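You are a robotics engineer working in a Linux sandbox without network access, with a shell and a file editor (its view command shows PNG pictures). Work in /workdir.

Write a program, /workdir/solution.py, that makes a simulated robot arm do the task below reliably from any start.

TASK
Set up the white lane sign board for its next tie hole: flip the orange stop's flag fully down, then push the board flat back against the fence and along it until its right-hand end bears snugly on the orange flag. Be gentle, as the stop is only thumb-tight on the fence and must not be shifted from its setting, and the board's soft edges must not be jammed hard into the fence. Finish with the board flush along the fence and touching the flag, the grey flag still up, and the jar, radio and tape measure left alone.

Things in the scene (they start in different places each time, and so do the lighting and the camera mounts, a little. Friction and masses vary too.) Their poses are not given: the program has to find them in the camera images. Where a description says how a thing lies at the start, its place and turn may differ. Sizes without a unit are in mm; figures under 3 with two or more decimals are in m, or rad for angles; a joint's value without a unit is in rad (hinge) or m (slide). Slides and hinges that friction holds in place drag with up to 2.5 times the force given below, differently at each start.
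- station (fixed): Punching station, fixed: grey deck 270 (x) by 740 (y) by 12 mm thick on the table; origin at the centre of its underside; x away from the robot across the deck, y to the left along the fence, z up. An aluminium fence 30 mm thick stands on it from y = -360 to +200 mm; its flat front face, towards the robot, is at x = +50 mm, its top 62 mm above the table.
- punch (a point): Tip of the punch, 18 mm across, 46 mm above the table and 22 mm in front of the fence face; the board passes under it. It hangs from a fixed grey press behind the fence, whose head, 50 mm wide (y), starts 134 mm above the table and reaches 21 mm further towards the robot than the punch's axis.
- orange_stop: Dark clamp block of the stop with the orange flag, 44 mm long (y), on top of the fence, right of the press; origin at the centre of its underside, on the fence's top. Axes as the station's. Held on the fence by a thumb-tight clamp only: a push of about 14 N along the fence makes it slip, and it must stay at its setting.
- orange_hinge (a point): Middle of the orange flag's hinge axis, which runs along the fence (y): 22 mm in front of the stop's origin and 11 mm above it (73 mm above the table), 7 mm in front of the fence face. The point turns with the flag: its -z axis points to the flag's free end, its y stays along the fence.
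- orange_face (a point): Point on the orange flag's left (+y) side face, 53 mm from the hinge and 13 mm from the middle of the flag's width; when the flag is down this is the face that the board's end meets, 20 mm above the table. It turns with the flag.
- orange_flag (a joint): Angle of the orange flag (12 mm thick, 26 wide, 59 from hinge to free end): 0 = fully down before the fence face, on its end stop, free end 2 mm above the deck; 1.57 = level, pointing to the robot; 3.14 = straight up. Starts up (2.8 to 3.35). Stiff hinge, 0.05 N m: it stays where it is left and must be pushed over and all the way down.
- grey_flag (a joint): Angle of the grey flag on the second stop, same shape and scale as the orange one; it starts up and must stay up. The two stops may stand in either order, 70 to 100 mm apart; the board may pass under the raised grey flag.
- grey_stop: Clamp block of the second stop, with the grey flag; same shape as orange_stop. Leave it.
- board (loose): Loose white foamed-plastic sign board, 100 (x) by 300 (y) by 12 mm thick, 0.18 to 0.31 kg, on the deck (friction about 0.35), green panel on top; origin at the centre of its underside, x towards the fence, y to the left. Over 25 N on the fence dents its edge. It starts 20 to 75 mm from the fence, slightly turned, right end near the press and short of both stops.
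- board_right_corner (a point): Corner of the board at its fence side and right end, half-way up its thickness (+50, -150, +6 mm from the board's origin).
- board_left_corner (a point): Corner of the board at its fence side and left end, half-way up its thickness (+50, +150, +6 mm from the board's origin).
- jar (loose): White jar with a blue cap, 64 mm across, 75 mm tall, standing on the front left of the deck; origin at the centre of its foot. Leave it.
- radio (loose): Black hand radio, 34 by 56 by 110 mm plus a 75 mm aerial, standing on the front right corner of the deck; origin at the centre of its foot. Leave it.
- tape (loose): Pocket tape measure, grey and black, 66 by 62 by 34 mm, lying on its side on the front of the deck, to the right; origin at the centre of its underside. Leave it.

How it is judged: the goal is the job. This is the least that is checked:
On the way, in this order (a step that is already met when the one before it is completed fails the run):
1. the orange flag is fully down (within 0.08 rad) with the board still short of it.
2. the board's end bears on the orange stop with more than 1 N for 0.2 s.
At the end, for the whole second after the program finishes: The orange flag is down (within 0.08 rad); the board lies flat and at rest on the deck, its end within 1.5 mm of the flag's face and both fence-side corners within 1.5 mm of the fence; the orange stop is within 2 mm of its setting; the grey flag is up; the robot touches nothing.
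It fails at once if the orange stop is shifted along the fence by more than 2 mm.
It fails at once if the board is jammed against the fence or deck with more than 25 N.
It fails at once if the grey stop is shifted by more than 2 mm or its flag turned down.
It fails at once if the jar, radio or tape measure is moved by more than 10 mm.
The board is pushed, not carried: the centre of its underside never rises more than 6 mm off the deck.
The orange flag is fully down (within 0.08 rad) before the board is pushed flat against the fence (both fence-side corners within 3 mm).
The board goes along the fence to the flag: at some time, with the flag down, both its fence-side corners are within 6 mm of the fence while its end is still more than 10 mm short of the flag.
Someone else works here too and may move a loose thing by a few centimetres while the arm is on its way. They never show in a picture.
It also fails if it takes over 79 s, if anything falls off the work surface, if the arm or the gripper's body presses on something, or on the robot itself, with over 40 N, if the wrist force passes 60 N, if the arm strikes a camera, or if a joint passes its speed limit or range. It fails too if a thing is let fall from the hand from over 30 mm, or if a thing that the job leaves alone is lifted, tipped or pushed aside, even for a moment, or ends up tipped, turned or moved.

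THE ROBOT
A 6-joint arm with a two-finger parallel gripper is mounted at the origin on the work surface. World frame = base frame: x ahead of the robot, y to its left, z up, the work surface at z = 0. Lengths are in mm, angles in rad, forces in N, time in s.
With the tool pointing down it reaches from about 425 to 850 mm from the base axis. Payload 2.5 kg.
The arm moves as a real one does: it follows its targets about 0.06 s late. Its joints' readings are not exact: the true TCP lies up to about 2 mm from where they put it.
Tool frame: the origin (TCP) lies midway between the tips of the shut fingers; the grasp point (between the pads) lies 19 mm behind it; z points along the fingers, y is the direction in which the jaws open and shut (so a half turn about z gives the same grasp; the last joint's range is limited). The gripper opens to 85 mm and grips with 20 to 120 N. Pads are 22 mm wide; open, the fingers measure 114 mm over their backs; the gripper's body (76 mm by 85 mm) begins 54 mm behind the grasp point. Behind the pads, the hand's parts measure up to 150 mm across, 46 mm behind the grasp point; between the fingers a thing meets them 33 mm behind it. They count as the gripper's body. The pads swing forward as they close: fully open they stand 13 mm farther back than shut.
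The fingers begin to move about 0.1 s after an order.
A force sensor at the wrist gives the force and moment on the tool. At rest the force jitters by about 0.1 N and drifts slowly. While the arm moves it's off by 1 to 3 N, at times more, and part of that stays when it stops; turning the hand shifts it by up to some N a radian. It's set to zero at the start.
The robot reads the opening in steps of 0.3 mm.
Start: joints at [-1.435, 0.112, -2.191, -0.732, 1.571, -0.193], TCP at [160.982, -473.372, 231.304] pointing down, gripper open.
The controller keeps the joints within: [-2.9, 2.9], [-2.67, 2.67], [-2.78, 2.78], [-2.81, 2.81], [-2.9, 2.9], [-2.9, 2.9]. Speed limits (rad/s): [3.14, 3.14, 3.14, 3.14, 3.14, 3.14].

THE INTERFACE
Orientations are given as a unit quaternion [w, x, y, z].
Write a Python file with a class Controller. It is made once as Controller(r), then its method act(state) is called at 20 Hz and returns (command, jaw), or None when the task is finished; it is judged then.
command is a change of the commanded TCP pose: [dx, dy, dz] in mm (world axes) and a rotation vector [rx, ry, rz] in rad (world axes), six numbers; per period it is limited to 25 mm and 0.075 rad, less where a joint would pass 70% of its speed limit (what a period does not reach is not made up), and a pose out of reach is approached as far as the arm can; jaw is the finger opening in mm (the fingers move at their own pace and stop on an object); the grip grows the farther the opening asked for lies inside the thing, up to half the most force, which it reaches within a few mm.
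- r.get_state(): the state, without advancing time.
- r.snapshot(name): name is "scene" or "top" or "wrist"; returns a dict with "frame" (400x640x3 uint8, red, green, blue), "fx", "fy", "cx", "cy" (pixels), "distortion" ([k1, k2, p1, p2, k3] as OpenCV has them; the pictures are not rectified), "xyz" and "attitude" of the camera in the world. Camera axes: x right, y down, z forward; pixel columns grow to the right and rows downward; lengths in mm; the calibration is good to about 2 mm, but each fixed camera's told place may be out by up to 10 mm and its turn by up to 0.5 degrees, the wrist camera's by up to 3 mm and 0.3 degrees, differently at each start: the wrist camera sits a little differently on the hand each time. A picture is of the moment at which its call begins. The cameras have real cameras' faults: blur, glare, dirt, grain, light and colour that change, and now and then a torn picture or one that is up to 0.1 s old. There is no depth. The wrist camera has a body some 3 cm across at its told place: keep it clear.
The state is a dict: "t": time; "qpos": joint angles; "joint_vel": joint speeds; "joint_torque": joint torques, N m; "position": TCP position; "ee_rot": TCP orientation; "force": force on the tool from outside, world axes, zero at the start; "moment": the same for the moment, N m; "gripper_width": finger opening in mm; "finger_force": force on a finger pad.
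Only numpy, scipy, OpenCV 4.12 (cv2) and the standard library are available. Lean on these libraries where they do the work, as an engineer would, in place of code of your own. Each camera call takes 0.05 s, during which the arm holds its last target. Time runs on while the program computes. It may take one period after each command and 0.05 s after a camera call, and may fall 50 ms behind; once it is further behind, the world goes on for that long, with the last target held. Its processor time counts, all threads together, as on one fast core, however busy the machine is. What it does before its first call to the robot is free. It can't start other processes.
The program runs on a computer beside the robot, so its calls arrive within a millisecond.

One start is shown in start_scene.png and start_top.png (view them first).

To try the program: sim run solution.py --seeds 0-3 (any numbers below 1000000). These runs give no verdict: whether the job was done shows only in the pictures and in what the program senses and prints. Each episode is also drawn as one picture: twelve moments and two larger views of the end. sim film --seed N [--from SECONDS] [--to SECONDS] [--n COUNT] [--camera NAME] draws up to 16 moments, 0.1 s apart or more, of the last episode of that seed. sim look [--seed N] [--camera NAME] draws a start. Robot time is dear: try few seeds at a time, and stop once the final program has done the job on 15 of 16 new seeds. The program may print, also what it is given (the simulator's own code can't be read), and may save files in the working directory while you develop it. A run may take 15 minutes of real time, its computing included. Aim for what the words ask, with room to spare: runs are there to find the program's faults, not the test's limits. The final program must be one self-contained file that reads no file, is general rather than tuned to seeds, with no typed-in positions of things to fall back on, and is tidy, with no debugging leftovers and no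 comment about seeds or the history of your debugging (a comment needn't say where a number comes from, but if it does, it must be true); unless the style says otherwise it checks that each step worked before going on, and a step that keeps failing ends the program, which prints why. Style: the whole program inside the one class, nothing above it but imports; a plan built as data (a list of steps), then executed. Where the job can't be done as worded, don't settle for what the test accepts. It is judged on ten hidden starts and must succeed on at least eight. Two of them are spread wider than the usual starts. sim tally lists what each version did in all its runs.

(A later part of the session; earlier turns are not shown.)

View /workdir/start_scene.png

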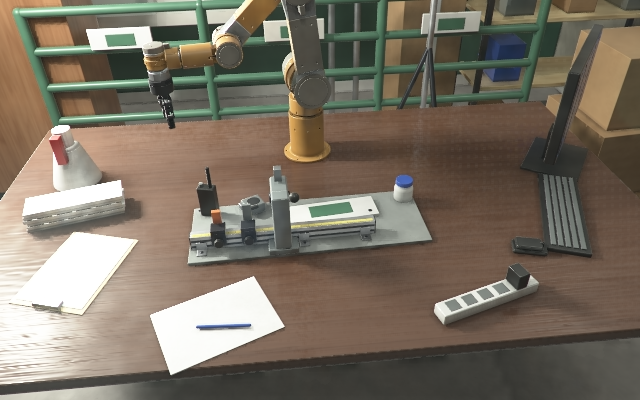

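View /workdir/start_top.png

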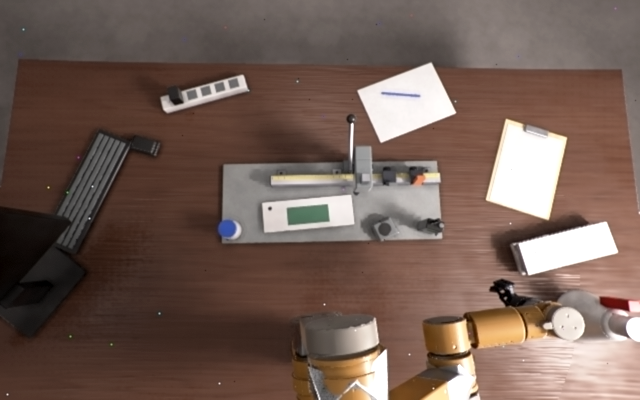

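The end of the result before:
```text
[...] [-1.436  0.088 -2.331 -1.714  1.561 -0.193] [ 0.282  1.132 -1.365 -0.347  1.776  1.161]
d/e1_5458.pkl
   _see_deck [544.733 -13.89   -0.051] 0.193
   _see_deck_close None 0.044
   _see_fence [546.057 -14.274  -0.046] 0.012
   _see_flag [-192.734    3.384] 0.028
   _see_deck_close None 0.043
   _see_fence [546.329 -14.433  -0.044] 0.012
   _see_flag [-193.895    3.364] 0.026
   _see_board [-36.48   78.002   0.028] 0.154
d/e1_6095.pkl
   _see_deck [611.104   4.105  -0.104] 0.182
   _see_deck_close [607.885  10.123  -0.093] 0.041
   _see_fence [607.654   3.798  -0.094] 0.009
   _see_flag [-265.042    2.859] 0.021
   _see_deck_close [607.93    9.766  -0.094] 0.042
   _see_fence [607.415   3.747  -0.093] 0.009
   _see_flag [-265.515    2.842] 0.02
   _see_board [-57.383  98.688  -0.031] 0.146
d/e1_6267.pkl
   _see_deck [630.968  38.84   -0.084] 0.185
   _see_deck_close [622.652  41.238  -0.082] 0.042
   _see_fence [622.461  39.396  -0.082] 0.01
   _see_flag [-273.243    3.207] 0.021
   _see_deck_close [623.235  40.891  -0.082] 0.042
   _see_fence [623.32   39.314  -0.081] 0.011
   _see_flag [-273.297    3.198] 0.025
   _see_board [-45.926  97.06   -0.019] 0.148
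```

```bash
cd /workdir; sim run dbg.py --seeds 1,2,5,6
```

```text
seed 1: ran (70.95 s, 2.2 s of it while the program computed)
  peaks (forces smoothed over 0.04 s; joint_speed as a share of its limit): {'wrist_N': 13.26, 'joint_speed': 0.62}
  printed:
    0.0 find station
         _see_deck [437.991 119.917   0.089] 2 
    0.6 go to stops
         _see_deck_close [446.706 112.294   0.092] 2 
    4.0 find flag
         _see_flag [-286.636    3.261] 2 
    5.0 flip flag
         touch flag's end stop: at -1.7 base 1.7 peak 10.5 after 0.2
    15.3 check flag
         _see_flag [-285.594    0.015] 2 
    17.9 go to board
    20.7 find board
         _see_board [-49.135  64.932  -0.047] 2 gaps [56.192 42.187] flag 188.6
    22.3 push to fence
         _see_board [-47.721  64.441  -0.047] 2 gaps [54.812 40.741] flag 188.1
         touch fence: at 1.9 base 0.0 peak 6.5 after -0.2
    32.9 check at fence
         _see_board [-0.478 67.57   0.   ] 2 gaps [0.424 0.532] flag 191.2
    35.5 slide to flag
         _see_board [ 0.536 66.168 -0.001] 2 gaps [-0.362 -0.711] flag 189.8
    step 'slide to flag' failed: bumped into something with 11 N
    44.7 find board
         _see_board [ -9.859 -32.696  -0.058] 2 gaps [18.707  1.181] flag 90.9
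    46.3 push to fence
         _see_board [ -8.658 -32.813  -0.058] 2 gaps [17.445  0.039] flag 90.8
         touch fence: at 1.8 base -0.2 peak 6.3 after 0.1
    55.2 check at fence
         _see_board [ -0.517 -29.974   0.   ] 2 gaps [0.469 0.566] flag 93.6
    57.8 slide to flag
         _see_board [  0.955 -30.8     0.003] 2 gaps [-1.389 -0.52 ] flag 92.8
         touch flag: at -2.9 base 1.5 peak 6.2 after 0.3
    67.1 check at flag
         _see_board [  -0.518 -123.211    0.001] 2 gaps [0.344 0.692] flag 0.4
    done: flag down, board flush with the fence and on the flag
    log 29070
seed 2: ran (52.46 s, 1.31 s of it while the program computed)
  peaks (forces smoothed over 0.04 s; joint_speed as a share of its limit): {'wrist_N': 11.19, 'joint_speed': 0.53}
  printed:
    0.0 find station
         _see_deck [630.986  38.841  -0.084] 2 
    0.5 go to stops
         _see_deck_close [623.102  40.479  -0.082] 2 
    4.3 find flag
         _see_flag [-275.277    3.209] 2 
    5.2 flip flag
         touch flag's end stop: at 2.4 base 2.1 peak 10.9 after 0.1
    16.4 check flag
         _see_flag [-274.033   -0.037] 2 
    19.0 go to board
    21.8 find board
         _see_board [-43.692  95.958  -0.018] 2 gaps [46.473 40.927] flag 208.2
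    23.4 push to fence
         _see_board [-42.371  96.049  -0.018] 2 gaps [45.066 39.692] flag 208.3
         touch fence: at 3.5 base 0.6 peak 7.4 after 0.3
    33.4 check at fence
         _see_board [ 0.719 96.376 -0.001] 2 gaps [-0.639 -0.8  ] flag 208.6
    36.0 slide to flag
         _see_board [ 0.654 95.454 -0.001] 2 gaps [-0.438 -0.87 ] flag 207.7
         touch flag: at -2.2 base 2.0 peak 6.2 after 0.2
    48.6 check at flag
         _see_board [   0.421 -115.692    0.   ] 2 gaps [-0.444 -0.399] flag -3.4
    done: flag down, board flush with the fence and on the flag
    log 29202
seed 5: ran (47.86 s, 1.36 s of it while the program computed)
  peaks (forces smoothed over 0.04 s; joint_speed as a share of its limit): {'wrist_N': 12.74, 'joint_speed': 0.56}
  printed:
    0.0 find station
         _see_deck [544.729 -13.889  -0.051] 2 
    0.5 go to stops
         _see_deck_close [546.005 -14.275  -0.043] 2 
    3.8 find flag
         _see_flag [-193.532    3.384] 2 
    4.8 flip flag
         touch flag's end stop: at 2.2 base 4.0 peak 12.8 after 0.2
    16.4 check flag
         _see_flag [-191.573   -0.011] 2 
    19.0 go to board
    21.9 find board
         _see_board [-38.114  77.729   0.028] 2 gaps [33.949 42.319] flag 108.2
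    23.4 push to fence
         _see_board [-37.351  77.079   0.028] 2 gaps [33.186 41.554] flag 107.6
         touch fence: at -0.8 base 0.4 peak 6.9 after -0.1
    32.4 check at fence
         _see_board [ 0.466 76.002 -0.   ] 2 gaps [-0.43  -0.502] flag 106.5
    35.0 slide to flag
         _see_board [ 1.209 76.036 -0.   ] 2 gaps [-1.168 -1.25 ] flag 106.6
         touch flag: at -6.0 base 0.7 peak 5.4 after 0.0
    44.0 check at flag
         _see_board [  0.448 -29.252   0.001] 2 gaps [-0.572 -0.325] flag 1.2
    done: flag down, board flush with the fence and on the flag
    log 29661
seed 6: ran (48.99 s, 1.34 s of it while the program computed)
  peaks (forces smoothed over 0.04 s; joint_speed as a share of its limit): {'wrist_N': 12.47, 'joint_speed': 0.56}
  printed:
    0.0 find station
         _see_deck [517.662 -40.059  -0.02 ] 2 
    0.5 go to stops
         _see_deck_close [517.828 -33.518  -0.023] 2 
    3.7 find flag
         _see_flag [-190.774    3.384] 2 
    4.6 flip flag
         touch flag's end stop: at 1.1 base 3.3 peak 12.2 after 0.0
    16.0 check flag
         _see_flag [-187.359   -0.044] 2 
    18.6 go to board
    21.5 find board
         _see_board [-40.86   58.49    0.058] 2 gaps [32.291 49.596] flag 86.3
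    23.1 push to fence
         _see_board [-38.909  57.888   0.058] 2 gaps [30.346 47.638] flag 85.7
         touch fence: at 1.1 base 0.8 peak 7.6 after 0.3
    32.7 check at fence
         _see_board [-0.327 55.636  0.003] 2 gaps [-0.122  0.776] flag 83.4
    35.3 slide to flag
         _see_board [ 0.529 52.403  0.002] 2 gaps [-0.831 -0.228] flag 80.2
         touch flag: at -1.1 base 1.0 peak 5.7 after -0.2
    45.1 check at flag
         _see_board [ -0.346 -31.808   0.002] 2 gaps [0.004 0.687] flag -4.0
    done: flag down, board flush with the fence and on the flag
    log 28665
seed 1 drawn, picture: /workdir/pics/film_9_1.png
seed 2 drawn, picture: /workdir/pics/film_9_2.png
seed 5 drawn, picture: /workdir/pics/film_9_5.png
seed 6 drawn, picture: /workdir/pics/film_9_6.png
4 run
```

```bash
cd /workdir; python3 pl.py 29070; python3 - <<'E'
from pl import *
log,shots,t,F,P,E=plot(29070)
for i in np.where((t>41.5)&(t<43.5))[0]: print(round(t[i],2),P[i].round(1),F[i].round(1),round(log[i]['finger_force'],1),log[i]['qpos'].round(2),log[i]['joint_torque'].round(1))
print(np.array([l['qpos'] for l in log]).min(0),np.array([l['qpos'] for l in log]).max(0))
E
```

View /workdir/m.png

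View /workdir/m2.png

View /workdir/pics/film_9_1.png

```text
41.52 [-21.6 176.3  16.2] [0.1 1.1 0.6] 0.5 [ 0.42  0.84 -2.31 -1.58  1.57  0.33] [ -3.4 -43.1   3.4  -7.2  -0.6  -0.4]
41.57 [-21.5 173.2  16.3] [-0.3  1.1  0.8] 0.4 [ 0.41  0.84 -2.32 -1.58  1.57  0.32] [ -3.3 -42.4   3.3  -7.2  -0.6  -0.4]
41.62 [-21.4 170.   16.3] [-0.4  1.6 -0.4] 0.4 [ 0.41  0.84 -2.32 -1.59  1.57  0.31] [ -3.3 -41.5   3.2  -7.2  -0.6  -0.4]
41.67 [-21.3 166.9  16.4] [-0.3  1.9 -0.4] 0.4 [ 0.4   0.84 -2.33 -1.59  1.57  0.31] [ -3.2 -40.4   3.1  -7.2  -0.5  -0.4]
41.72 [-21.1 163.7  16.5] [-0.4  1.7  0. ] 0.4 [ 0.39  0.84 -2.33 -1.6   1.57  0.3 ] [ -3.2 -39.    3.   -7.2  -0.5  -0.4]
41.77 [-21.  160.5  16.6] [0.  1.5 0.2] 0.4 [ 0.39  0.84 -2.34 -1.6   1.57  0.29] [ -3.2 -37.4   2.9  -7.2  -0.5  -0.4]
41.82 [-20.9 157.3  16.7] [-0.3  1.2  0.3] 0.4 [ 0.38  0.84 -2.34 -1.61  1.57  0.29] [ -3.2 -35.4   2.8  -7.2  -0.5  -0.4]
41.87 [-20.7 154.1  16.8] [-0.1  0.9  0.2] 0.4 [ 0.37  0.84 -2.35 -1.62  1.57  0.28] [ -3.2 -33.2   2.7  -7.2  -0.5  -0.4]
41.92 [-20.6 150.9  17. ] [-0.4  1.9  0.9] 0.3 [ 0.37  0.84 -2.35 -1.62  1.57  0.28] [ -3.2 -30.7   2.6  -7.2  -0.5  -0.4]
41.97 [-20.3 147.4  17.2] [0.4 0.4 0.5] 0.0 [ 0.36  0.84 -2.36 -1.63  1.57  0.27] [ -2.8 -30.5   2.3  -7.1  -0.3  -0.4]
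42.02 [-20.3 144.5  17.1] [-0.2  2.6  1. ] 1.2 [ 0.35  0.84 -2.36 -1.63  1.57  0.26] [ -2.8 -31.2   2.2  -7.   -0.3  -0.4]
42.07 [-20.3 141.3  17. ] [-0.4  1.9  1.9] 1.4 [ 0.35  0.84 -2.37 -1.64  1.57  0.26] [ -3.6 -30.7   2.1  -6.8  -0.2  -0.4]
42.12 [-20.2 138.2  17. ] [-0.8  2.   2.9] 1.8 [ 0.34  0.84 -2.37 -1.64  1.57  0.25] [ -3.6 -30.3   1.8  -6.7  -0.3  -0.4]
42.17 [-20.2 135.1  17. ] [-1.3  3.   4.1] 2.5 [ 0.33  0.84 -2.37 -1.65  1.57  0.24] [ -4.2 -29.8   1.7  -6.5  -0.3  -0.4]
42.22 [-20.2 132.   17. ] [-1.8  3.7  5.2] 3.0 [ 0.33  0.84 -2.38 -1.65  1.57  0.24] [ -4.4 -29.3   1.6  -6.3  -0.4  -0.4]
42.27 [-20.2 128.9  17. ] [-1.8  4.1  6.2] 3.6 [ 0.32  0.84 -2.38 -1.66  1.57  0.23] [ -4.7 -29.    1.5  -6.2  -0.4  -0.4]
42.32 [-20.2 125.9  16.9] [-1.8  4.5  7.1] 4.0 [ 0.31  0.84 -2.39 -1.66  1.57  0.22] [ -4.9 -28.7   1.5  -6.1  -0.6  -0.4]
42.37 [-20.2 122.8  16.9] [-2.7  4.8  7. ] 4.2 [ 0.31  0.84 -2.39 -1.66  1.57  0.22] [ -5.1 -28.5   1.5  -6.1  -0.7  -0.4]
42.42 [-20.2 119.7  16.9] [-3.4  5.1  7.1] 4.4 [ 0.3   0.84 -2.4  -1.67  1.57  0.21] [ -5.2 -28.4   1.6  -6.1  -0.7  -0.4]
42.47 [-20.2 116.7  16.9] [-3.2  5.   7.3] 4.6 [ 0.29  0.84 -2.4  -1.67  1.57  0.2 ] [ -5.3 -28.3   1.6  -6.1  -0.8  -0.4]
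42.52 [-20.2 113.6  16.9] [-3.1  5.3  7.4] 4.7 [ 0.29  0.84 -2.4  -1.68  1.57  0.2 ] [ -5.5 -28.2   1.6  -6.1  -0.8  -0.4]
42.57 [-20.2 110.6  16.9] [-4.1  6.3  8.2] 4.9 [ 0.28  0.84 -2.41 -1.68  1.57  0.19] [ -5.6 -28.1   1.7  -6.1  -0.9  -0.4]
42.62 [-20.1 108.   16.9] [-5.6  4.2 11.1] 6.6 [ 0.28  0.84 -2.41 -1.69  1.57  0.18] [  7.4 -29.6   5.9  -4.5  -0.9   0.1]
42.67 [-20.1 108.1  16.8] [-5.1 -2.4 10.9] 5.1 [ 0.28  0.84 -2.41 -1.68  1.57  0.19] [ 13.5 -34.6  10.1  -1.3  -0.3   0.7]
42.72 [-19.3 111.   16.7] [-0.7 -6.  10.1] 4.5 [ 0.29  0.84 -2.4  -1.68  1.56  0.2 ] [ 11.1 -39.5   7.5  -1.9   1.3   0.3]
42.77 [-19.1 117.9  16.7] [ 0.4 -3.6  9. ] 4.5 [ 0.3   0.84 -2.39 -1.67  1.56  0.21] [  5.4 -39.8   3.8  -2.    1.2   0.4]
42.82 [-19.1 124.5  16.8] [ 1.5 -0.2  6.6] 3.2 [ 0.32  0.84 -2.39 -1.66  1.56  0.22] [ -9.7 -40.1  -1.3  -3.7   1.   -0.1]
42.87 [-19.9 126.9  16.8] [0.8 0.  4.3] 2.3 [ 0.32  0.84 -2.38 -1.66  1.57  0.23] [ -4.6 -44.8   1.5  -2.7   0.5   0.4]
42.92 [-20.2 126.7  17.1] [ 0.8 -0.2 -0.4] 0.0 [ 0.32  0.84 -2.38 -1.65  1.57  0.23] [  0.4 -50.2   0.3  -3.2   0.4   0.4]
42.97 [-21.4 127.1  18.1] [-0.2  0.5 -1. ] 0.0 [ 0.32  0.83 -2.39 -1.64  1.57  0.23] [  0.5 -51.7   2.3  -4.1   0.3   0.3]
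43.02 [-21.4 126.9  20.7] [-0.1  0.  -0.4] 0.0 [ 0.32  0.82 -2.39 -1.64  1.57  0.23] [  1.1 -49.9   2.4  -3.7   0.3   0.4]
43.07 [-21.1 127.1  24.3] [ 0.  -0.3 -0.2] 0.0 [ 0.32  0.81 -2.39 -1.62  1.57  0.23] [  2.  -48.5   2.2  -3.5   0.4   0.4]
43.12 [-21.  127.3  28.5] [-0.6  1.1 -0.3] 0.0 [ 0.32  0.79 -2.39 -1.61  1.57  0.23] [  2.3 -46.5   2.6  -3.5   0.3   0.3]
43.17 [-20.8 127.2  33.1] [-0.   0.6 -0. ] 0.0 [ 0.32  0.77 -2.4  -1.6   1.57  0.23] [  2.3 -46.3   2.8  -3.4   0.3   0.3]
43.22 [-20.8 127.3  38.1] [-0.3  0.9 -0.2] 0.0 [ 0.32  0.75 -2.4  -1.58  1.57  0.23] [  2.3 -46.    3.4  -3.4   0.3   0.3]
43.27 [-20.8 127.2  43.4] [ 0.3  0.4 -0.2] 0.0 [ 0.32  0.73 -2.4  -1.56  1.57  0.23] [  2.3 -45.5   3.9  -3.4   0.3   0.3]
43.32 [-20.9 127.3  49.3] [-0.1  0.6 -0.4] 0.0 [ 0.32  0.7  -2.41 -1.54  1.57  0.23] [  2.3 -44.8   4.3  -3.4   0.3   0.3]
43.37 [-20.9 127.3  55.5] [0.1 0.2 0.7] 0.0 [ 0.32  0.68 -2.41 -1.51  1.57  0.23] [  2.3 -43.9   4.9  -3.4   0.3   0.3]
43.42 [-20.9 127.2  62. ] [-0.1 -0.  -0. ] 0.0 [ 0.32  0.65 -2.41 -1.49  1.57  0.23] [  2.3 -43.    5.4  -3.3   0.3   0.3]
43.47 [-21.  127.2  68.9] [-0.2  0.9 -0.2] 0.0 [ 0.32  0.62 -2.41 -1.46  1.57  0.23] [  2.3 -42.    6.   -3.3   0.3   0.3]
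[-1.436 -0.195 -2.773 -2.399  1.562 -0.193] [ 0.543  1.208 -1.887 -0.477  1.839  1.057]
```

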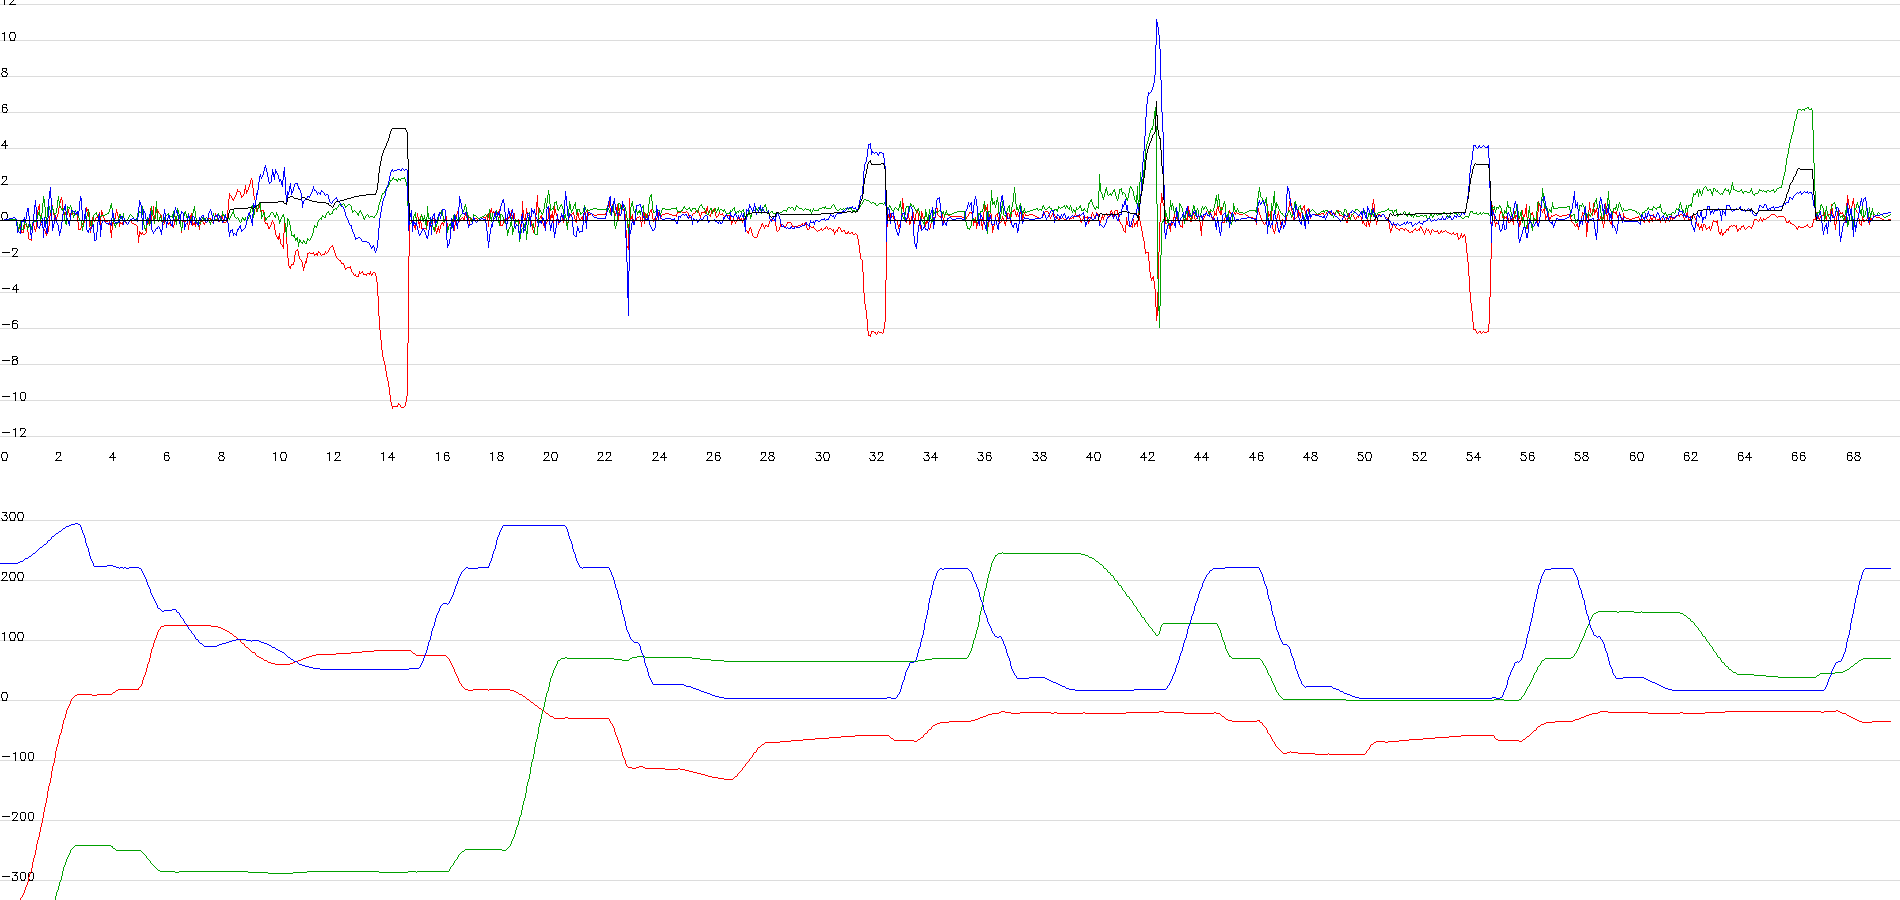

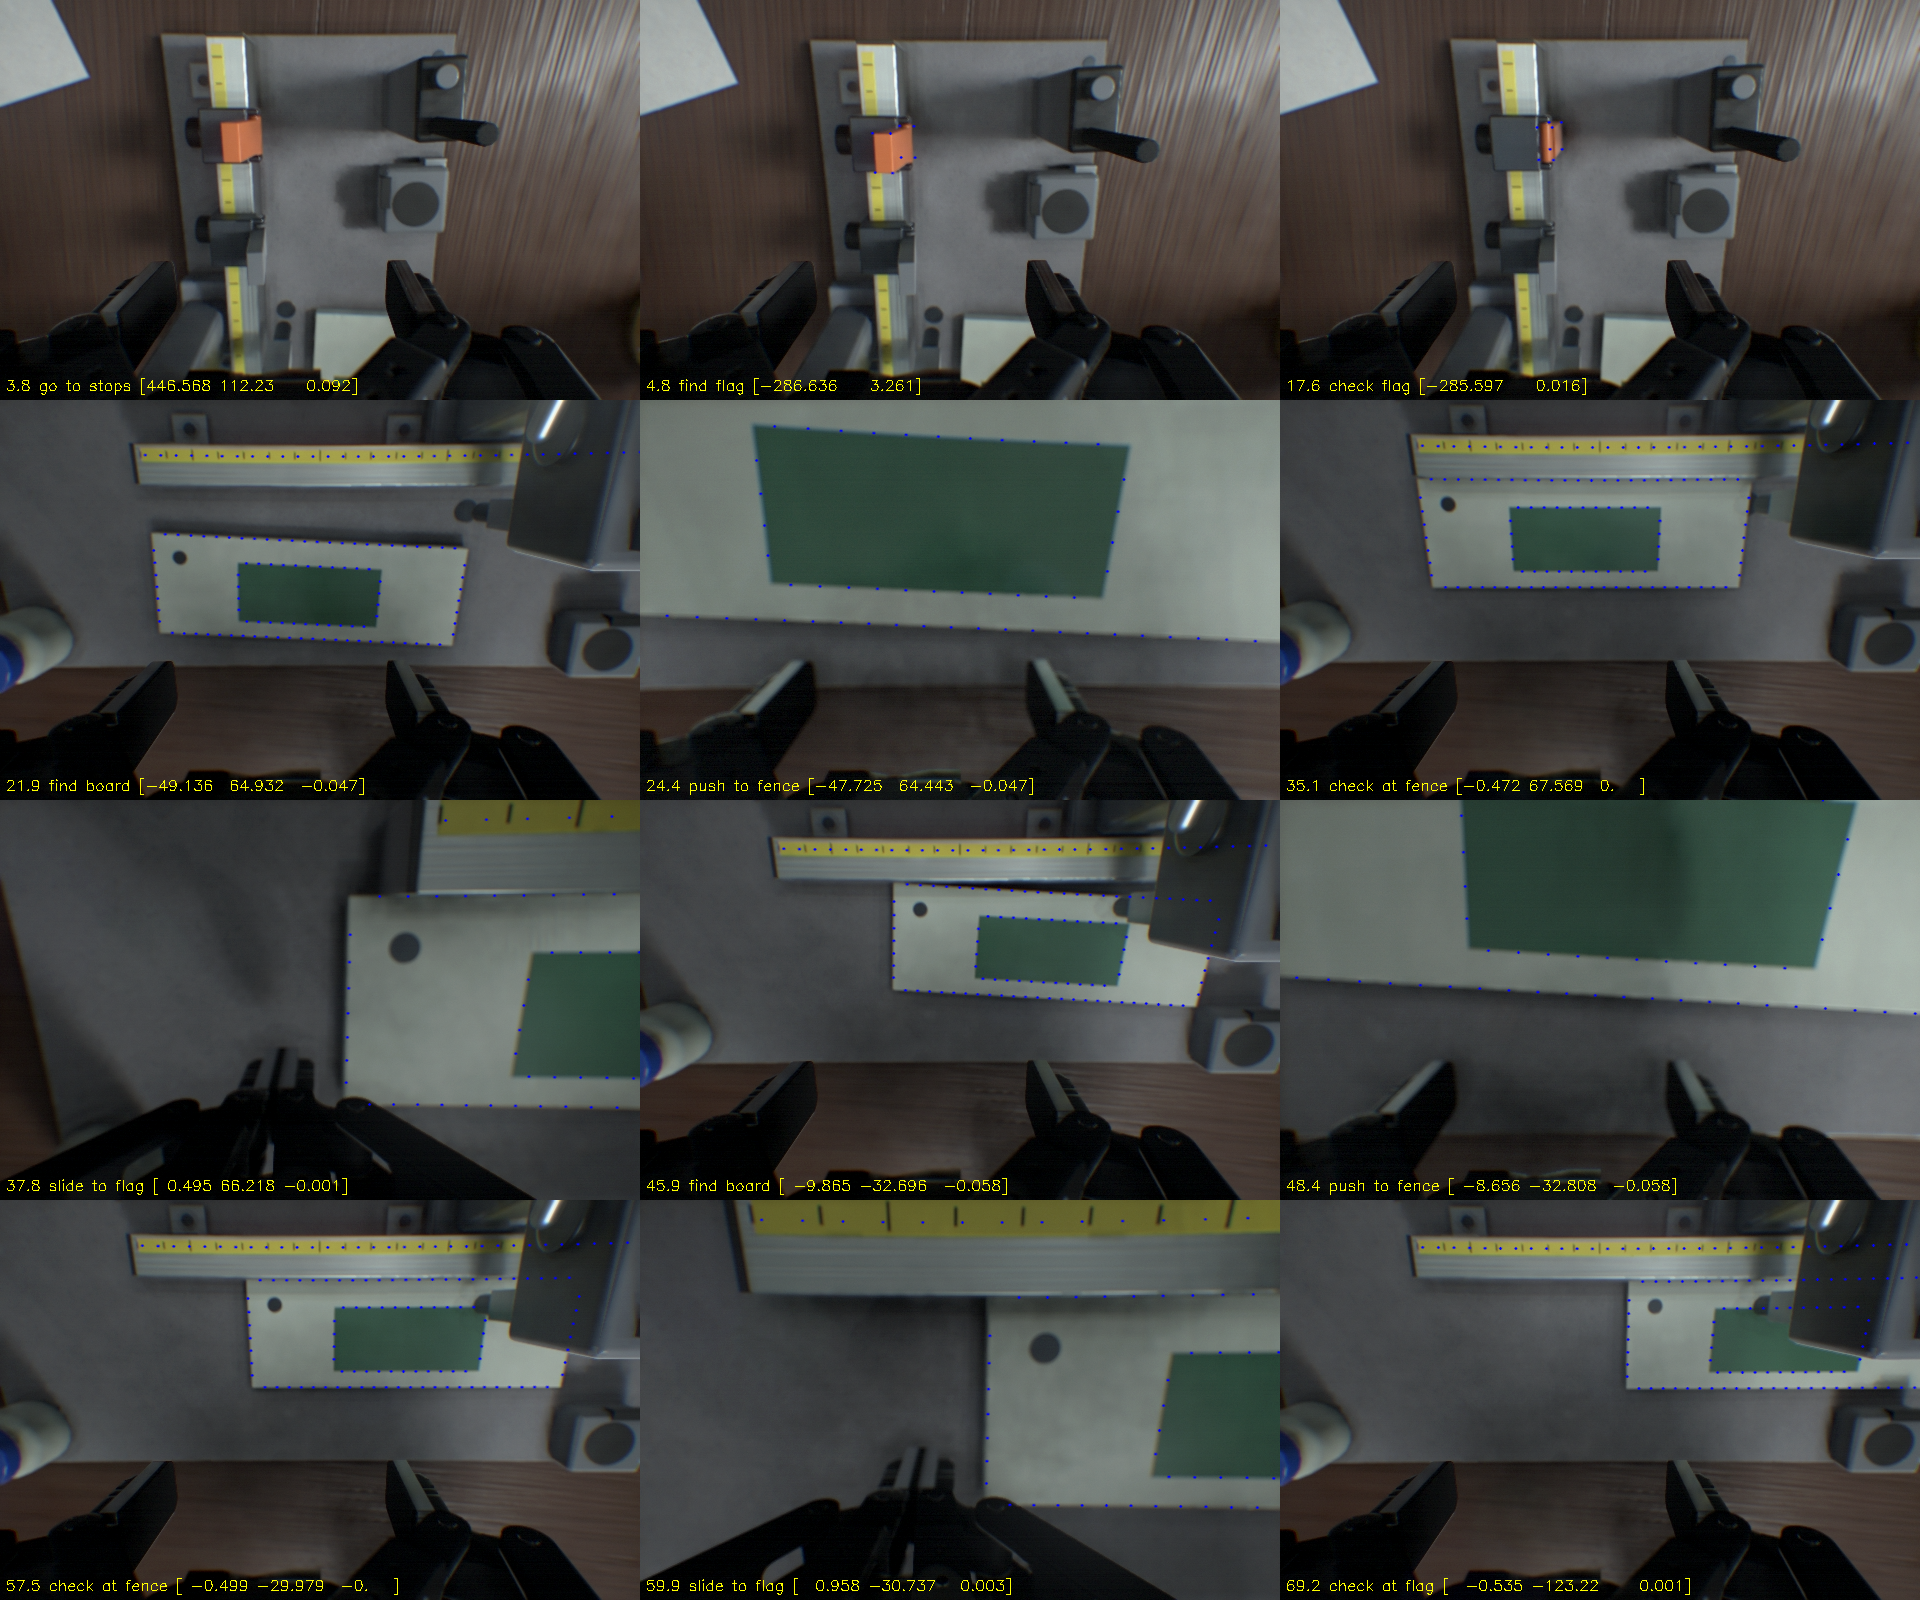

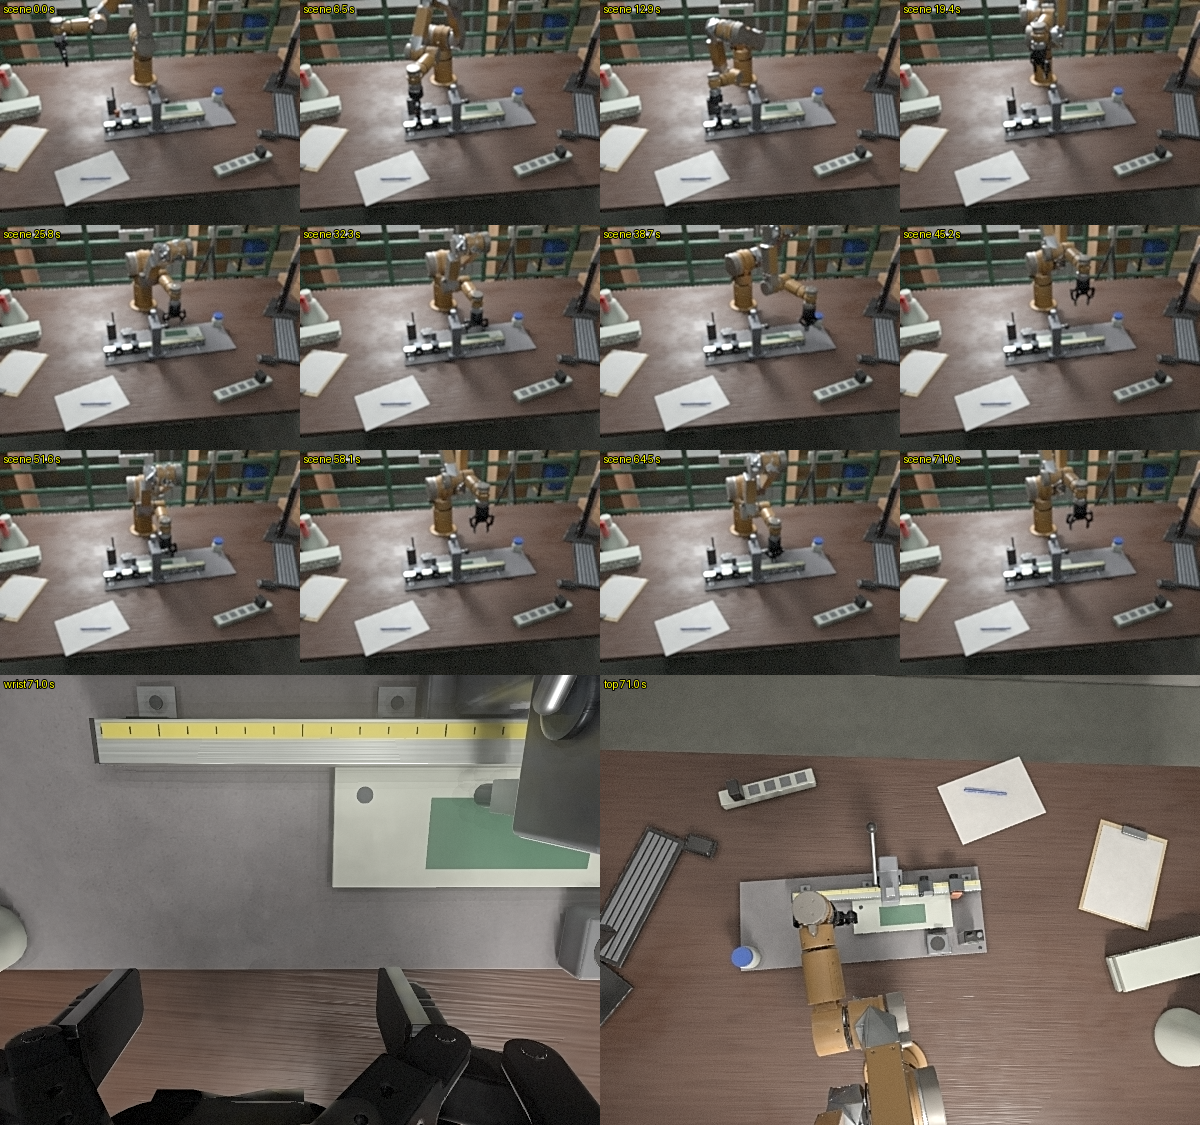

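```bash
cd /workdir; cat > ed.py <<'E'
s=open('solution.py').read()
def rep(a,b):
    global s
    assert s.count(a)==1,(a,s.count(a)); s=s.replace(a,b)
def between(a,b,new):
    global s
    i=s.index(a); j=s.index(b,i); s=s[:i]+new+s[j:]
def save(): open('solution.py','w').write(s); open('dbg.py','w').write(s+open('dbg_tail.py').read())
E
python3 - <<'E'
t=open('dbg_tail.py').read()
t=t.replace("        ex=''\n","        ex=''\n        if see.__name__=='_see_deck':\n            s.station=r; ex='board0 %s'%s._see_board(s.shots[0][3])\n")
t=t.replace("        if c is None: pickle","        if c is None:\n            Q=np.array([l['qpos'] for l in s.log]); F=np.array([l['force'] for l in s.log if l['step'].startswith('slide')] or [[0,0,0]]); print('q3 range',Q[:,2].min().round(2),Q[:,2].max().round(2),'slide F',F.min(0).round(1),F.max(0).round(1))\n        if c is None: pickle")
open('dbg_tail.py','w').write(t)
from ed import *
rep('''    PRESS_CLEAR_Y =''','''    SLIDE_YAW = np.radians(6)                   # the pad's robot-side corner leads
    SLIDE_TRAIL = np.radians(16)                # lifts the ledge on the finger's back clear of the board
    REACH, HAND_LENGTH = (415.0, 830.0), 330.0  # outside this ring the hand leans to spare the elbow
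    PRESS_CLEAR_Y =''')
rep("HOVER_Z, PUSH_Z = 290.0, 220.0, 36.0, 16.0","HOVER_Z, PUSH_Z = 290.0, 220.0, 36.0, 15.5")
between("        z = self.PUSH_Z - self.OPEN_SETBACK","    def _check_at_fence",'''        yield from self._land(*self._push_pose(edge - self.LANDING_GAP, push_y), self.OPEN)
        flush = self.FENCE_X - 2 * self.BOARD_HALF_X
        yield from self._move(*self._push_pose(flush - self.TOUCH_WINDOW, push_y), self.PUSHING, self.BUMP_FORCE)
        yield from self._touch([1.0, 0.0, 0.0], self.FENCE_FORCE, "fence")

''')
between('        x, z, drift =',"    def _check_at_flag",'''        x, drift = self.FENCE_X - self.BOARD_HALF_X - 18.0, 3.0
        start_y = self.board[1] + self.BOARD_HALF_Y
        end_y = start_y - self._gap_to_flag()
        first_y, last_y = max(start_y, end_y) + self.LANDING_GAP, end_y + self.TOUCH_WINDOW
        yield from self._land(*self._slide_pose(x, first_y), self.SHUT)
        ys = first_y + (last_y - first_y) * self._ramp(1.5 * (first_y - last_y) / self.PUSHING)
        backed_y = min(start_y, self.FENCE_Y[1])
        xs = x + drift * np.clip((backed_y - ys) / max(backed_y - last_y, 30.0), 0.0, 1.0)
        yield from self._follow([self._slide_pose(*point) for point in zip(xs, ys)], self.BUMP_FORCE)
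        yield from self._touch([0.0, -1.0, 0.0], self.STOP_FORCE, "flag")

''')
rep('''        home, _ = self._flip_pose(0.0)
        yield from self._touch(home, [1.0''','''        yield from self._touch([1.0''')
rep("def _land(self, place, jaw):","def _land(self, place, attitude, jaw):")
rep("70.0], self._attitude(), self.FAST)","70.0], attitude, self.FAST)")
rep("self._move(hover, self._attitude(),","self._move(hover, attitude,")
rep("self._move(place, self._attitude(), self.LANDING","self._move(place, attitude, self.LANDING")
between("        lean = np.interp(angle","    def _on_flag",'''        contact = self._on_flag(self._flag_y(), angle, [[radius, self.FLAG_HALF_THICK + tip + 1.0, 0.0]])[0]
        lean = max(np.interp(angle, [1.2, 2.6], [self.FLIP_LEAN, 0.0]),
                   self._reach_lean(contact + [self.OPEN / 2, 0.0, 0.0]))
        attitude = self._attitude(self.FLIP_YAW, lean)
        return contact - attitude.apply([0.0, self.OPEN / 2 + tip, -self.OPEN_SETBACK - tip]), attitude

    def _push_pose(self, x, y):
        """TCP place and attitude that put the open fingertips' fence-side edges at x, either side of y."""
        attitude = self._attitude(lean=self._reach_lean([x - self.PAD_HALF_WIDE, y, 0.0]))
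        return [x, y, self.PUSH_Z] - attitude.apply([self.PAD_HALF_WIDE, 0.0, -self.OPEN_SETBACK]), attitude

    def _slide_pose(self, x, y):
        """TCP place and attitude that put the shut fingertips' leading corner at (x, y)."""
        attitude = self._attitude(self.SLIDE_YAW, trail=self.SLIDE_TRAIL)
        z = (self.DECK_Z + self.BOARD_Z) / 2 + 1.0
        return [x, y, z] - attitude.apply([-self.PAD_HALF_WIDE, self.PAD_THICK, 0.0]), attitude

    def _reach_lean(self, place):
        """Lean that brings the wrist within comfortable reach when the TCP is at this place."""
        radius = np.hypot(*self._to_world(place)[:2])
        return np.clip((radius - np.clip(radius, *self.REACH)) / self.HAND_LENGTH, -0.4, 0.4)

''')
between("    def _attitude(yaw","    # -----",'''    def _attitude(yaw=0.0, lean=0.0, trail=0.0):
        """Tool pointing down and turned by yaw; its top leans towards the robot and trails to the left."""
        return Rotation.from_euler("x", -trail) * Rotation.from_euler("xzy", [np.pi, yaw, -lean])

''')
between("    def _touch(self","        held =",'''    def _touch(self, direction, force, what):
        """Creeps through the touch window until something resists with this force, bears on it, backs off."""
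        world_direction = self._heading().apply(direction)
        unloaded = yield from self._wait(0.3)
        load = travel = 0.0
        while load < force and travel < 2 * self.TOUCH_WINDOW:
            stride = self.PERIOD * (self.CREEP if load < force / 2 else self.CREEP / 2.5)
            yield self._command(self.target + stride * world_direction, self.target_attitude)
            travel += stride
            load = np.dot(unloaded - self.state["force"], world_direction)
''')
import ed
t=open('dbg_tail.py').read().replace("def _touch(s,e,d,f,w):\n        i=len(s.log)","def _touch(s,d,f,w):\n        i=len(s.log); e=s._here()+8*np.array(d)").replace("_touch(e,d,f,w)","_touch(d,f,w)")
open('dbg_tail.py','w').write(t)
save()
E
python3 -c "
from t import *
c=Controller(Rb()); c.station=np.array([450,0,0.]);
for p,a in (c._slide_pose(-18,100),c._push_pose(-140,60),c._push_pose(-50,60)): print(p,a.as_matrix().round(2).tolist())"
sim run dbg.py --seeds 1,3,4,7
```

```text
[ -7.896 108.753  16.49 ] [[0.99, 0.1, 0.0], [0.1, -0.96, -0.28], [-0.03, 0.27, -0.96]]
[-154.649   60.       6.816] [[0.94, 0.0, -0.33], [0.0, -1.0, -0.0], [-0.33, 0.0, -0.94]]
[-61.819  60.      3.24 ] [[1.0, 0.0, -0.06], [0.0, -1.0, -0.0], [-0.06, 0.0, -1.0]]
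seed 1: ran (52.37 s, 1.47 s of it while the program computed)
  peaks (forces smoothed over 0.04 s; joint_speed as a share of its limit): {'wrist_N': 10.15, 'joint_speed': 0.62}
  printed:
    0.0 find station
         _see_deck [437.99  119.917   0.089] 2 board0 [-48.089  64.477  -0.047]
    0.5 go to stops
         _see_deck_close [446.561 112.242   0.092] 2 
    4.1 find flag
         _see_flag [-286.646    3.261] 2 
    5.1 flip flag
         touch flag's end stop: at -2.1 base 1.6 peak 10.0 after 0.1
    15.3 check flag
         _see_flag [-285.536    0.014] 2 
    17.9 go to board
    20.7 find board
         _see_fence [444.198 112.019   0.092] 2 
         _see_board [-49.148  64.929  -0.047] 2 gaps [56.202 42.203] flag 188.6
    22.3 push to fence
         _see_board [-47.42   64.511  -0.047] 2 gaps [54.507 40.442] flag 188.2
         touch fence: at 1.7 base 0.3 peak 7.0 after 0.1
    32.5 check at fence
         _see_board [-0.485 67.22   0.001] 2 gaps [0.409 0.561] flag 190.9
    35.1 slide to flag
         _see_board [-0.45  66.548  0.004] 2 gaps [-0.118  1.019] flag 190.2
         touch flag: at 2.8 base 1.3 peak 6.1 after 0.6
    48.5 check at flag
         _see_board [  -0.5   -123.273    0.001] 2 gaps [0.292 0.708] flag 0.4
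    done: flag down, board flush with the fence and on the flag
    q3 range -2.69 -1.89 slide F [-1.1 -1.1 -1. ] [1.  6.  1.5]
    log 29070
seed 3: ran (51.24 s, 1.44 s of it while the program computed)
  peaks (forces smoothed over 0.04 s; joint_speed as a share of its limit): {'wrist_N': 11.71, 'joint_speed': 0.57}
  printed:
    0.0 find station
         _see_deck [484.559  45.84    0.017] 2 board0 [-31.595  48.412  -0.052]
    0.5 go to stops
         _see_deck_close [485.36   55.962   0.017] 2 
    3.9 find flag
         _see_flag [-284.768    3.16 ] 2 
    4.9 flip flag
         touch flag's end stop: at 0.2 base 2.3 peak 11.1 after -0.1
    15.7 check flag
         _see_flag [-283.075   -0.052] 2 
    18.2 go to board
    21.1 find board
         _see_board [-32.103  46.517  -0.051] 2 gaps [39.82  24.516] flag 168.3
    22.7 push to fence
         _see_board [-30.082  45.907  -0.05 ] 2 gaps [37.644 22.644] flag 167.7
         touch fence: at 1.1 base 0.7 peak 7.3 after 0.5
    32.3 check at fence
         _see_board [ 0.123 49.229  0.001] 2 gaps [-0.282  0.037] flag 171.0
    34.9 slide to flag
         _see_board [ 0.283 46.668  0.003] 2 gaps [-0.679  0.112] flag 168.4
         touch flag: at 1.6 base 0.8 peak 5.4 after 0.1
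    47.4 check at flag
         _see_board [   0.244 -121.955    0.004] 2 gaps [-0.902  0.414] flag -0.2
    done: flag down, board flush with the fence and on the flag
    q3 range -2.65 -1.76 slide F [-1.1 -0.8 -1.1] [1.3 5.4 1.4]
    log 32046
seed 4: ran (52.47 s, 1.42 s of it while the program computed)
  peaks (forces smoothed over 0.04 s; joint_speed as a share of its limit): {'wrist_N': 12.59, 'joint_speed': 0.5}
  printed:
    0.0 find station
         _see_deck [579.634 -27.369  -0.09 ] 2 board0 [-37.725  88.688  -0.077]
    0.5 go to stops
         _see_deck_close [586.37  -31.025  -0.08 ] 2 
    4.0 find flag
         _see_flag [-274.892    3.276] 2 
    5.0 flip flag
         touch flag's end stop: at 1.0 base 3.1 peak 12.1 after 0.6
    16.1 check flag
         _see_flag [-273.541   -0.053] 2 
    18.7 go to board
    21.5 find board
         _see_board [-37.372  92.156  -0.076] 2 gaps [48.909 26.123] flag 204.1
    23.1 push to fence
         _see_board [-36.302  91.821  -0.076] 2 gaps [47.791 25.101] flag 203.7
         touch fence: at 1.2 base -0.1 peak 6.0 after -0.4
    32.5 check at fence
         _see_board [ 0.893 95.844  0.001] 2 gaps [-1.062 -0.723] flag 207.8
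    35.0 slide to flag
         _see_board [ 2.211 96.468 -0.   ] 2 gaps [-2.145 -2.278] flag 208.4
         touch flag: at 1.5 base 1.7 peak 6.0 after -0.1
    48.6 check at flag
         _see_board [   0.648 -110.411    0.003] 2 gaps [-1.106 -0.19 ] flag 1.5
    done: flag down, board flush with the fence and on the flag
    q3 range -2.4 -1.29 slide F [-0.8 -1.6 -1.1] [1.4 6.  2.2]
    log 30821
seed 7: ran (52.35 s, 1.4 s of it while the program computed)
  peaks (forces smoothed over 0.04 s; joint_speed as a share of its limit): {'wrist_N': 10.03, 'joint_speed': 0.68}
  printed:
    0.0 find station
         _see_deck [479.916 112.304  -0.05 ] 2 board0 [-46.159  99.915   0.02 ]
    0.5 go to stops
         _see_deck_close [480.483 117.407  -0.051] 2 
    4.0 find flag
         _see_flag [-279.823    3.073] 2 
    4.9 flip flag
         touch flag's end stop: at -0.7 base 1.2 peak 9.8 after 0.1
    15.2 check flag
         _see_flag [-278.731   -0.019] 2 
    17.8 go to board
    20.6 find board
         _see_board [-46.672  98.752   0.022] 2 gaps [43.4   49.968] flag 215.6
    22.2 push to fence
         _see_board [-44.569  98.988   0.022] 2 gaps [41.295 47.867] flag 215.8
         touch fence: at 1.3 base 0.5 peak 7.1 after 0.6
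    32.0 check at fence
         _see_board [-0.322 98.047  0.003] 2 gaps [-0.139  0.783] flag 214.9
    34.6 slide to flag
         _see_board [ 0.132 95.502  0.001] 2 gaps [-0.222 -0.041] flag 212.3
         touch flag: at 2.1 base 0.8 peak 5.7 after 0.3
    48.5 check at flag
         _see_board [  -0.029 -117.335    0.004] 2 gaps [-0.62  0.68] flag -0.5
    done: flag down, board flush with the fence and on the flag
    q3 range -2.59 -1.66 slide F [-1.2 -1.3 -0.9] [0.7 5.8 1.7]
    log 27455
seed 1 drawn, picture: /workdir/pics/film_13_1.png
seed 3 drawn, picture: /workdir/pics/film_13_3.png
seed 4 drawn, picture: /workdir/pics/film_13_4.png
seed 7 drawn, picture: /workdir/pics/film_13_7.png
4 run
```

```bash
cd /workdir; cat > insp_tail.py <<'E'

Base2=Controller
class Controller(Base2):
    TIME_LIMIT=200
    def __init__(s,r):
        super().__init__(r); s.plan.append(('inspect',s.inspect,'inspect'))
    def inspect(s):
        s.step='inspect'; out=[]
        yl=s.board[1]+150
        yield from s._move([-22,yl+14,50],s._attitude(),300); yield from s._settle(); out.append((s.robot.snapshot('wrist'),yl))
        yield from s._rise(290); fy=s._flag_y()
        yield from s._move([61,fy+20,290],s._attitude(s.FLIP_YAW),300)
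        yield from s._move([61,min(fy+105,-175),150],s._attitude(s.FLIP_YAW),300); yield from s._settle(); out.append((s.robot.snapshot('wrist'),fy+13))
        ims=[]
        for sh,y in out:
            G=s._to_world(s._grid(np.arange(70,25,-.1),np.arange(y+45,y-45,-.1),24.)); uv=s._project(sh,G).astype('f4')
            im=cv2.remap(sh['frame'],uv,None,cv2.INTER_CUBIC)[...,::-1].copy()
            for k in range(0,450,10): cv2.line(im,(0,k),(8,k),(0,0,255))
            cv2.putText(im,str(s._to_station(sh['xyz']).round(0)),(20,440),0,.6,(0,0,255)); ims.append(im)
        cv2.imwrite('d/insp_%d.png'%round(s.shots[0][3]['xyz'][0]*100),np.hstack(ims))
E
cat dbg.py insp_tail.py > insp.py; sim run insp.py --seeds 3,7 | grep -v "^    [0-9]"; python3 -c "
import cv2,glob,numpy as np
cv2.imwrite('m.png',np.vstack([cv2.imread(f) for f in sorted(glob.glob('d/insp_*'))]))"
```

View /workdir/m.png

```text
seed 3: ran (58.63 s, 1.57 s of it while the program computed)
  peaks (forces smoothed over 0.04 s; joint_speed as a share of its limit): {'wrist_N': 11.71, 'joint_speed': 0.57}
  printed:
         _see_deck [484.559  45.84    0.017] 2 board0 [-31.595  48.412  -0.052]
         _see_deck_close [485.36   55.962   0.017] 2 
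         _see_flag [-284.768    3.16 ] 2 
         touch flag's end stop: at 0.2 base 2.3 peak 11.1 after -0.1
         _see_flag [-283.075   -0.052] 2 
         _see_board [-32.103  46.517  -0.051] 2 gaps [39.82  24.516] flag 168.3
         _see_board [-30.082  45.907  -0.05 ] 2 gaps [37.644 22.644] flag 167.7
         touch fence: at 1.1 base 0.7 peak 7.3 after 0.5
         _see_board [ 0.123 49.229  0.001] 2 gaps [-0.282  0.037] flag 171.0
         _see_board [ 0.283 46.668  0.003] 2 gaps [-0.679  0.112] flag 168.4
         touch flag: at 1.6 base 0.8 peak 5.4 after 0.1
         _see_board [   0.244 -121.955    0.004] 2 gaps [-0.902  0.414] flag -0.2
    done: flag down, board flush with the fence and on the flag
    q3 range -2.65 -1.76 slide F [-1.1 -0.8 -1.1] [1.3 5.4 1.4]
    log 32046
seed 7: ran (59.7 s, 1.5 s of it while the program computed)
  peaks (forces smoothed over 0.04 s; joint_speed as a share of its limit): {'wrist_N': 10.03, 'joint_speed': 0.68}
  printed:
         _see_deck [479.916 112.304  -0.05 ] 2 board0 [-46.159  99.915   0.02 ]
         _see_deck_close [480.483 117.407  -0.051] 2 
         _see_flag [-279.823    3.073] 2 
         touch flag's end stop: at -0.7 base 1.2 peak 9.8 after 0.1
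         _see_flag [-278.731   -0.019] 2 
         _see_board [-46.672  98.752   0.022] 2 gaps [43.4   49.968] flag 215.6
         _see_board [-44.569  98.988   0.022] 2 gaps [41.295 47.867] flag 215.8
         touch fence: at 1.3 base 0.5 peak 7.1 after 0.6
         _see_board [-0.322 98.047  0.003] 2 gaps [-0.139  0.783] flag 214.9
         _see_board [ 0.132 95.502  0.001] 2 gaps [-0.222 -0.041] flag 212.3
         touch flag: at 2.1 base 0.8 peak 5.7 after 0.3
         _see_board [  -0.029 -117.335    0.004] 2 gaps [-0.62  0.68] flag -0.5
    done: flag down, board flush with the fence and on the flag
    q3 range -2.59 -1.66 slide F [-1.2 -1.3 -0.9] [0.7 5.8 1.7]
    log 27455
seed 3 drawn, picture: /workdir/pics/film_15_3.png
seed 7 drawn, picture: /workdir/pics/film_15_7.png
2 run
```

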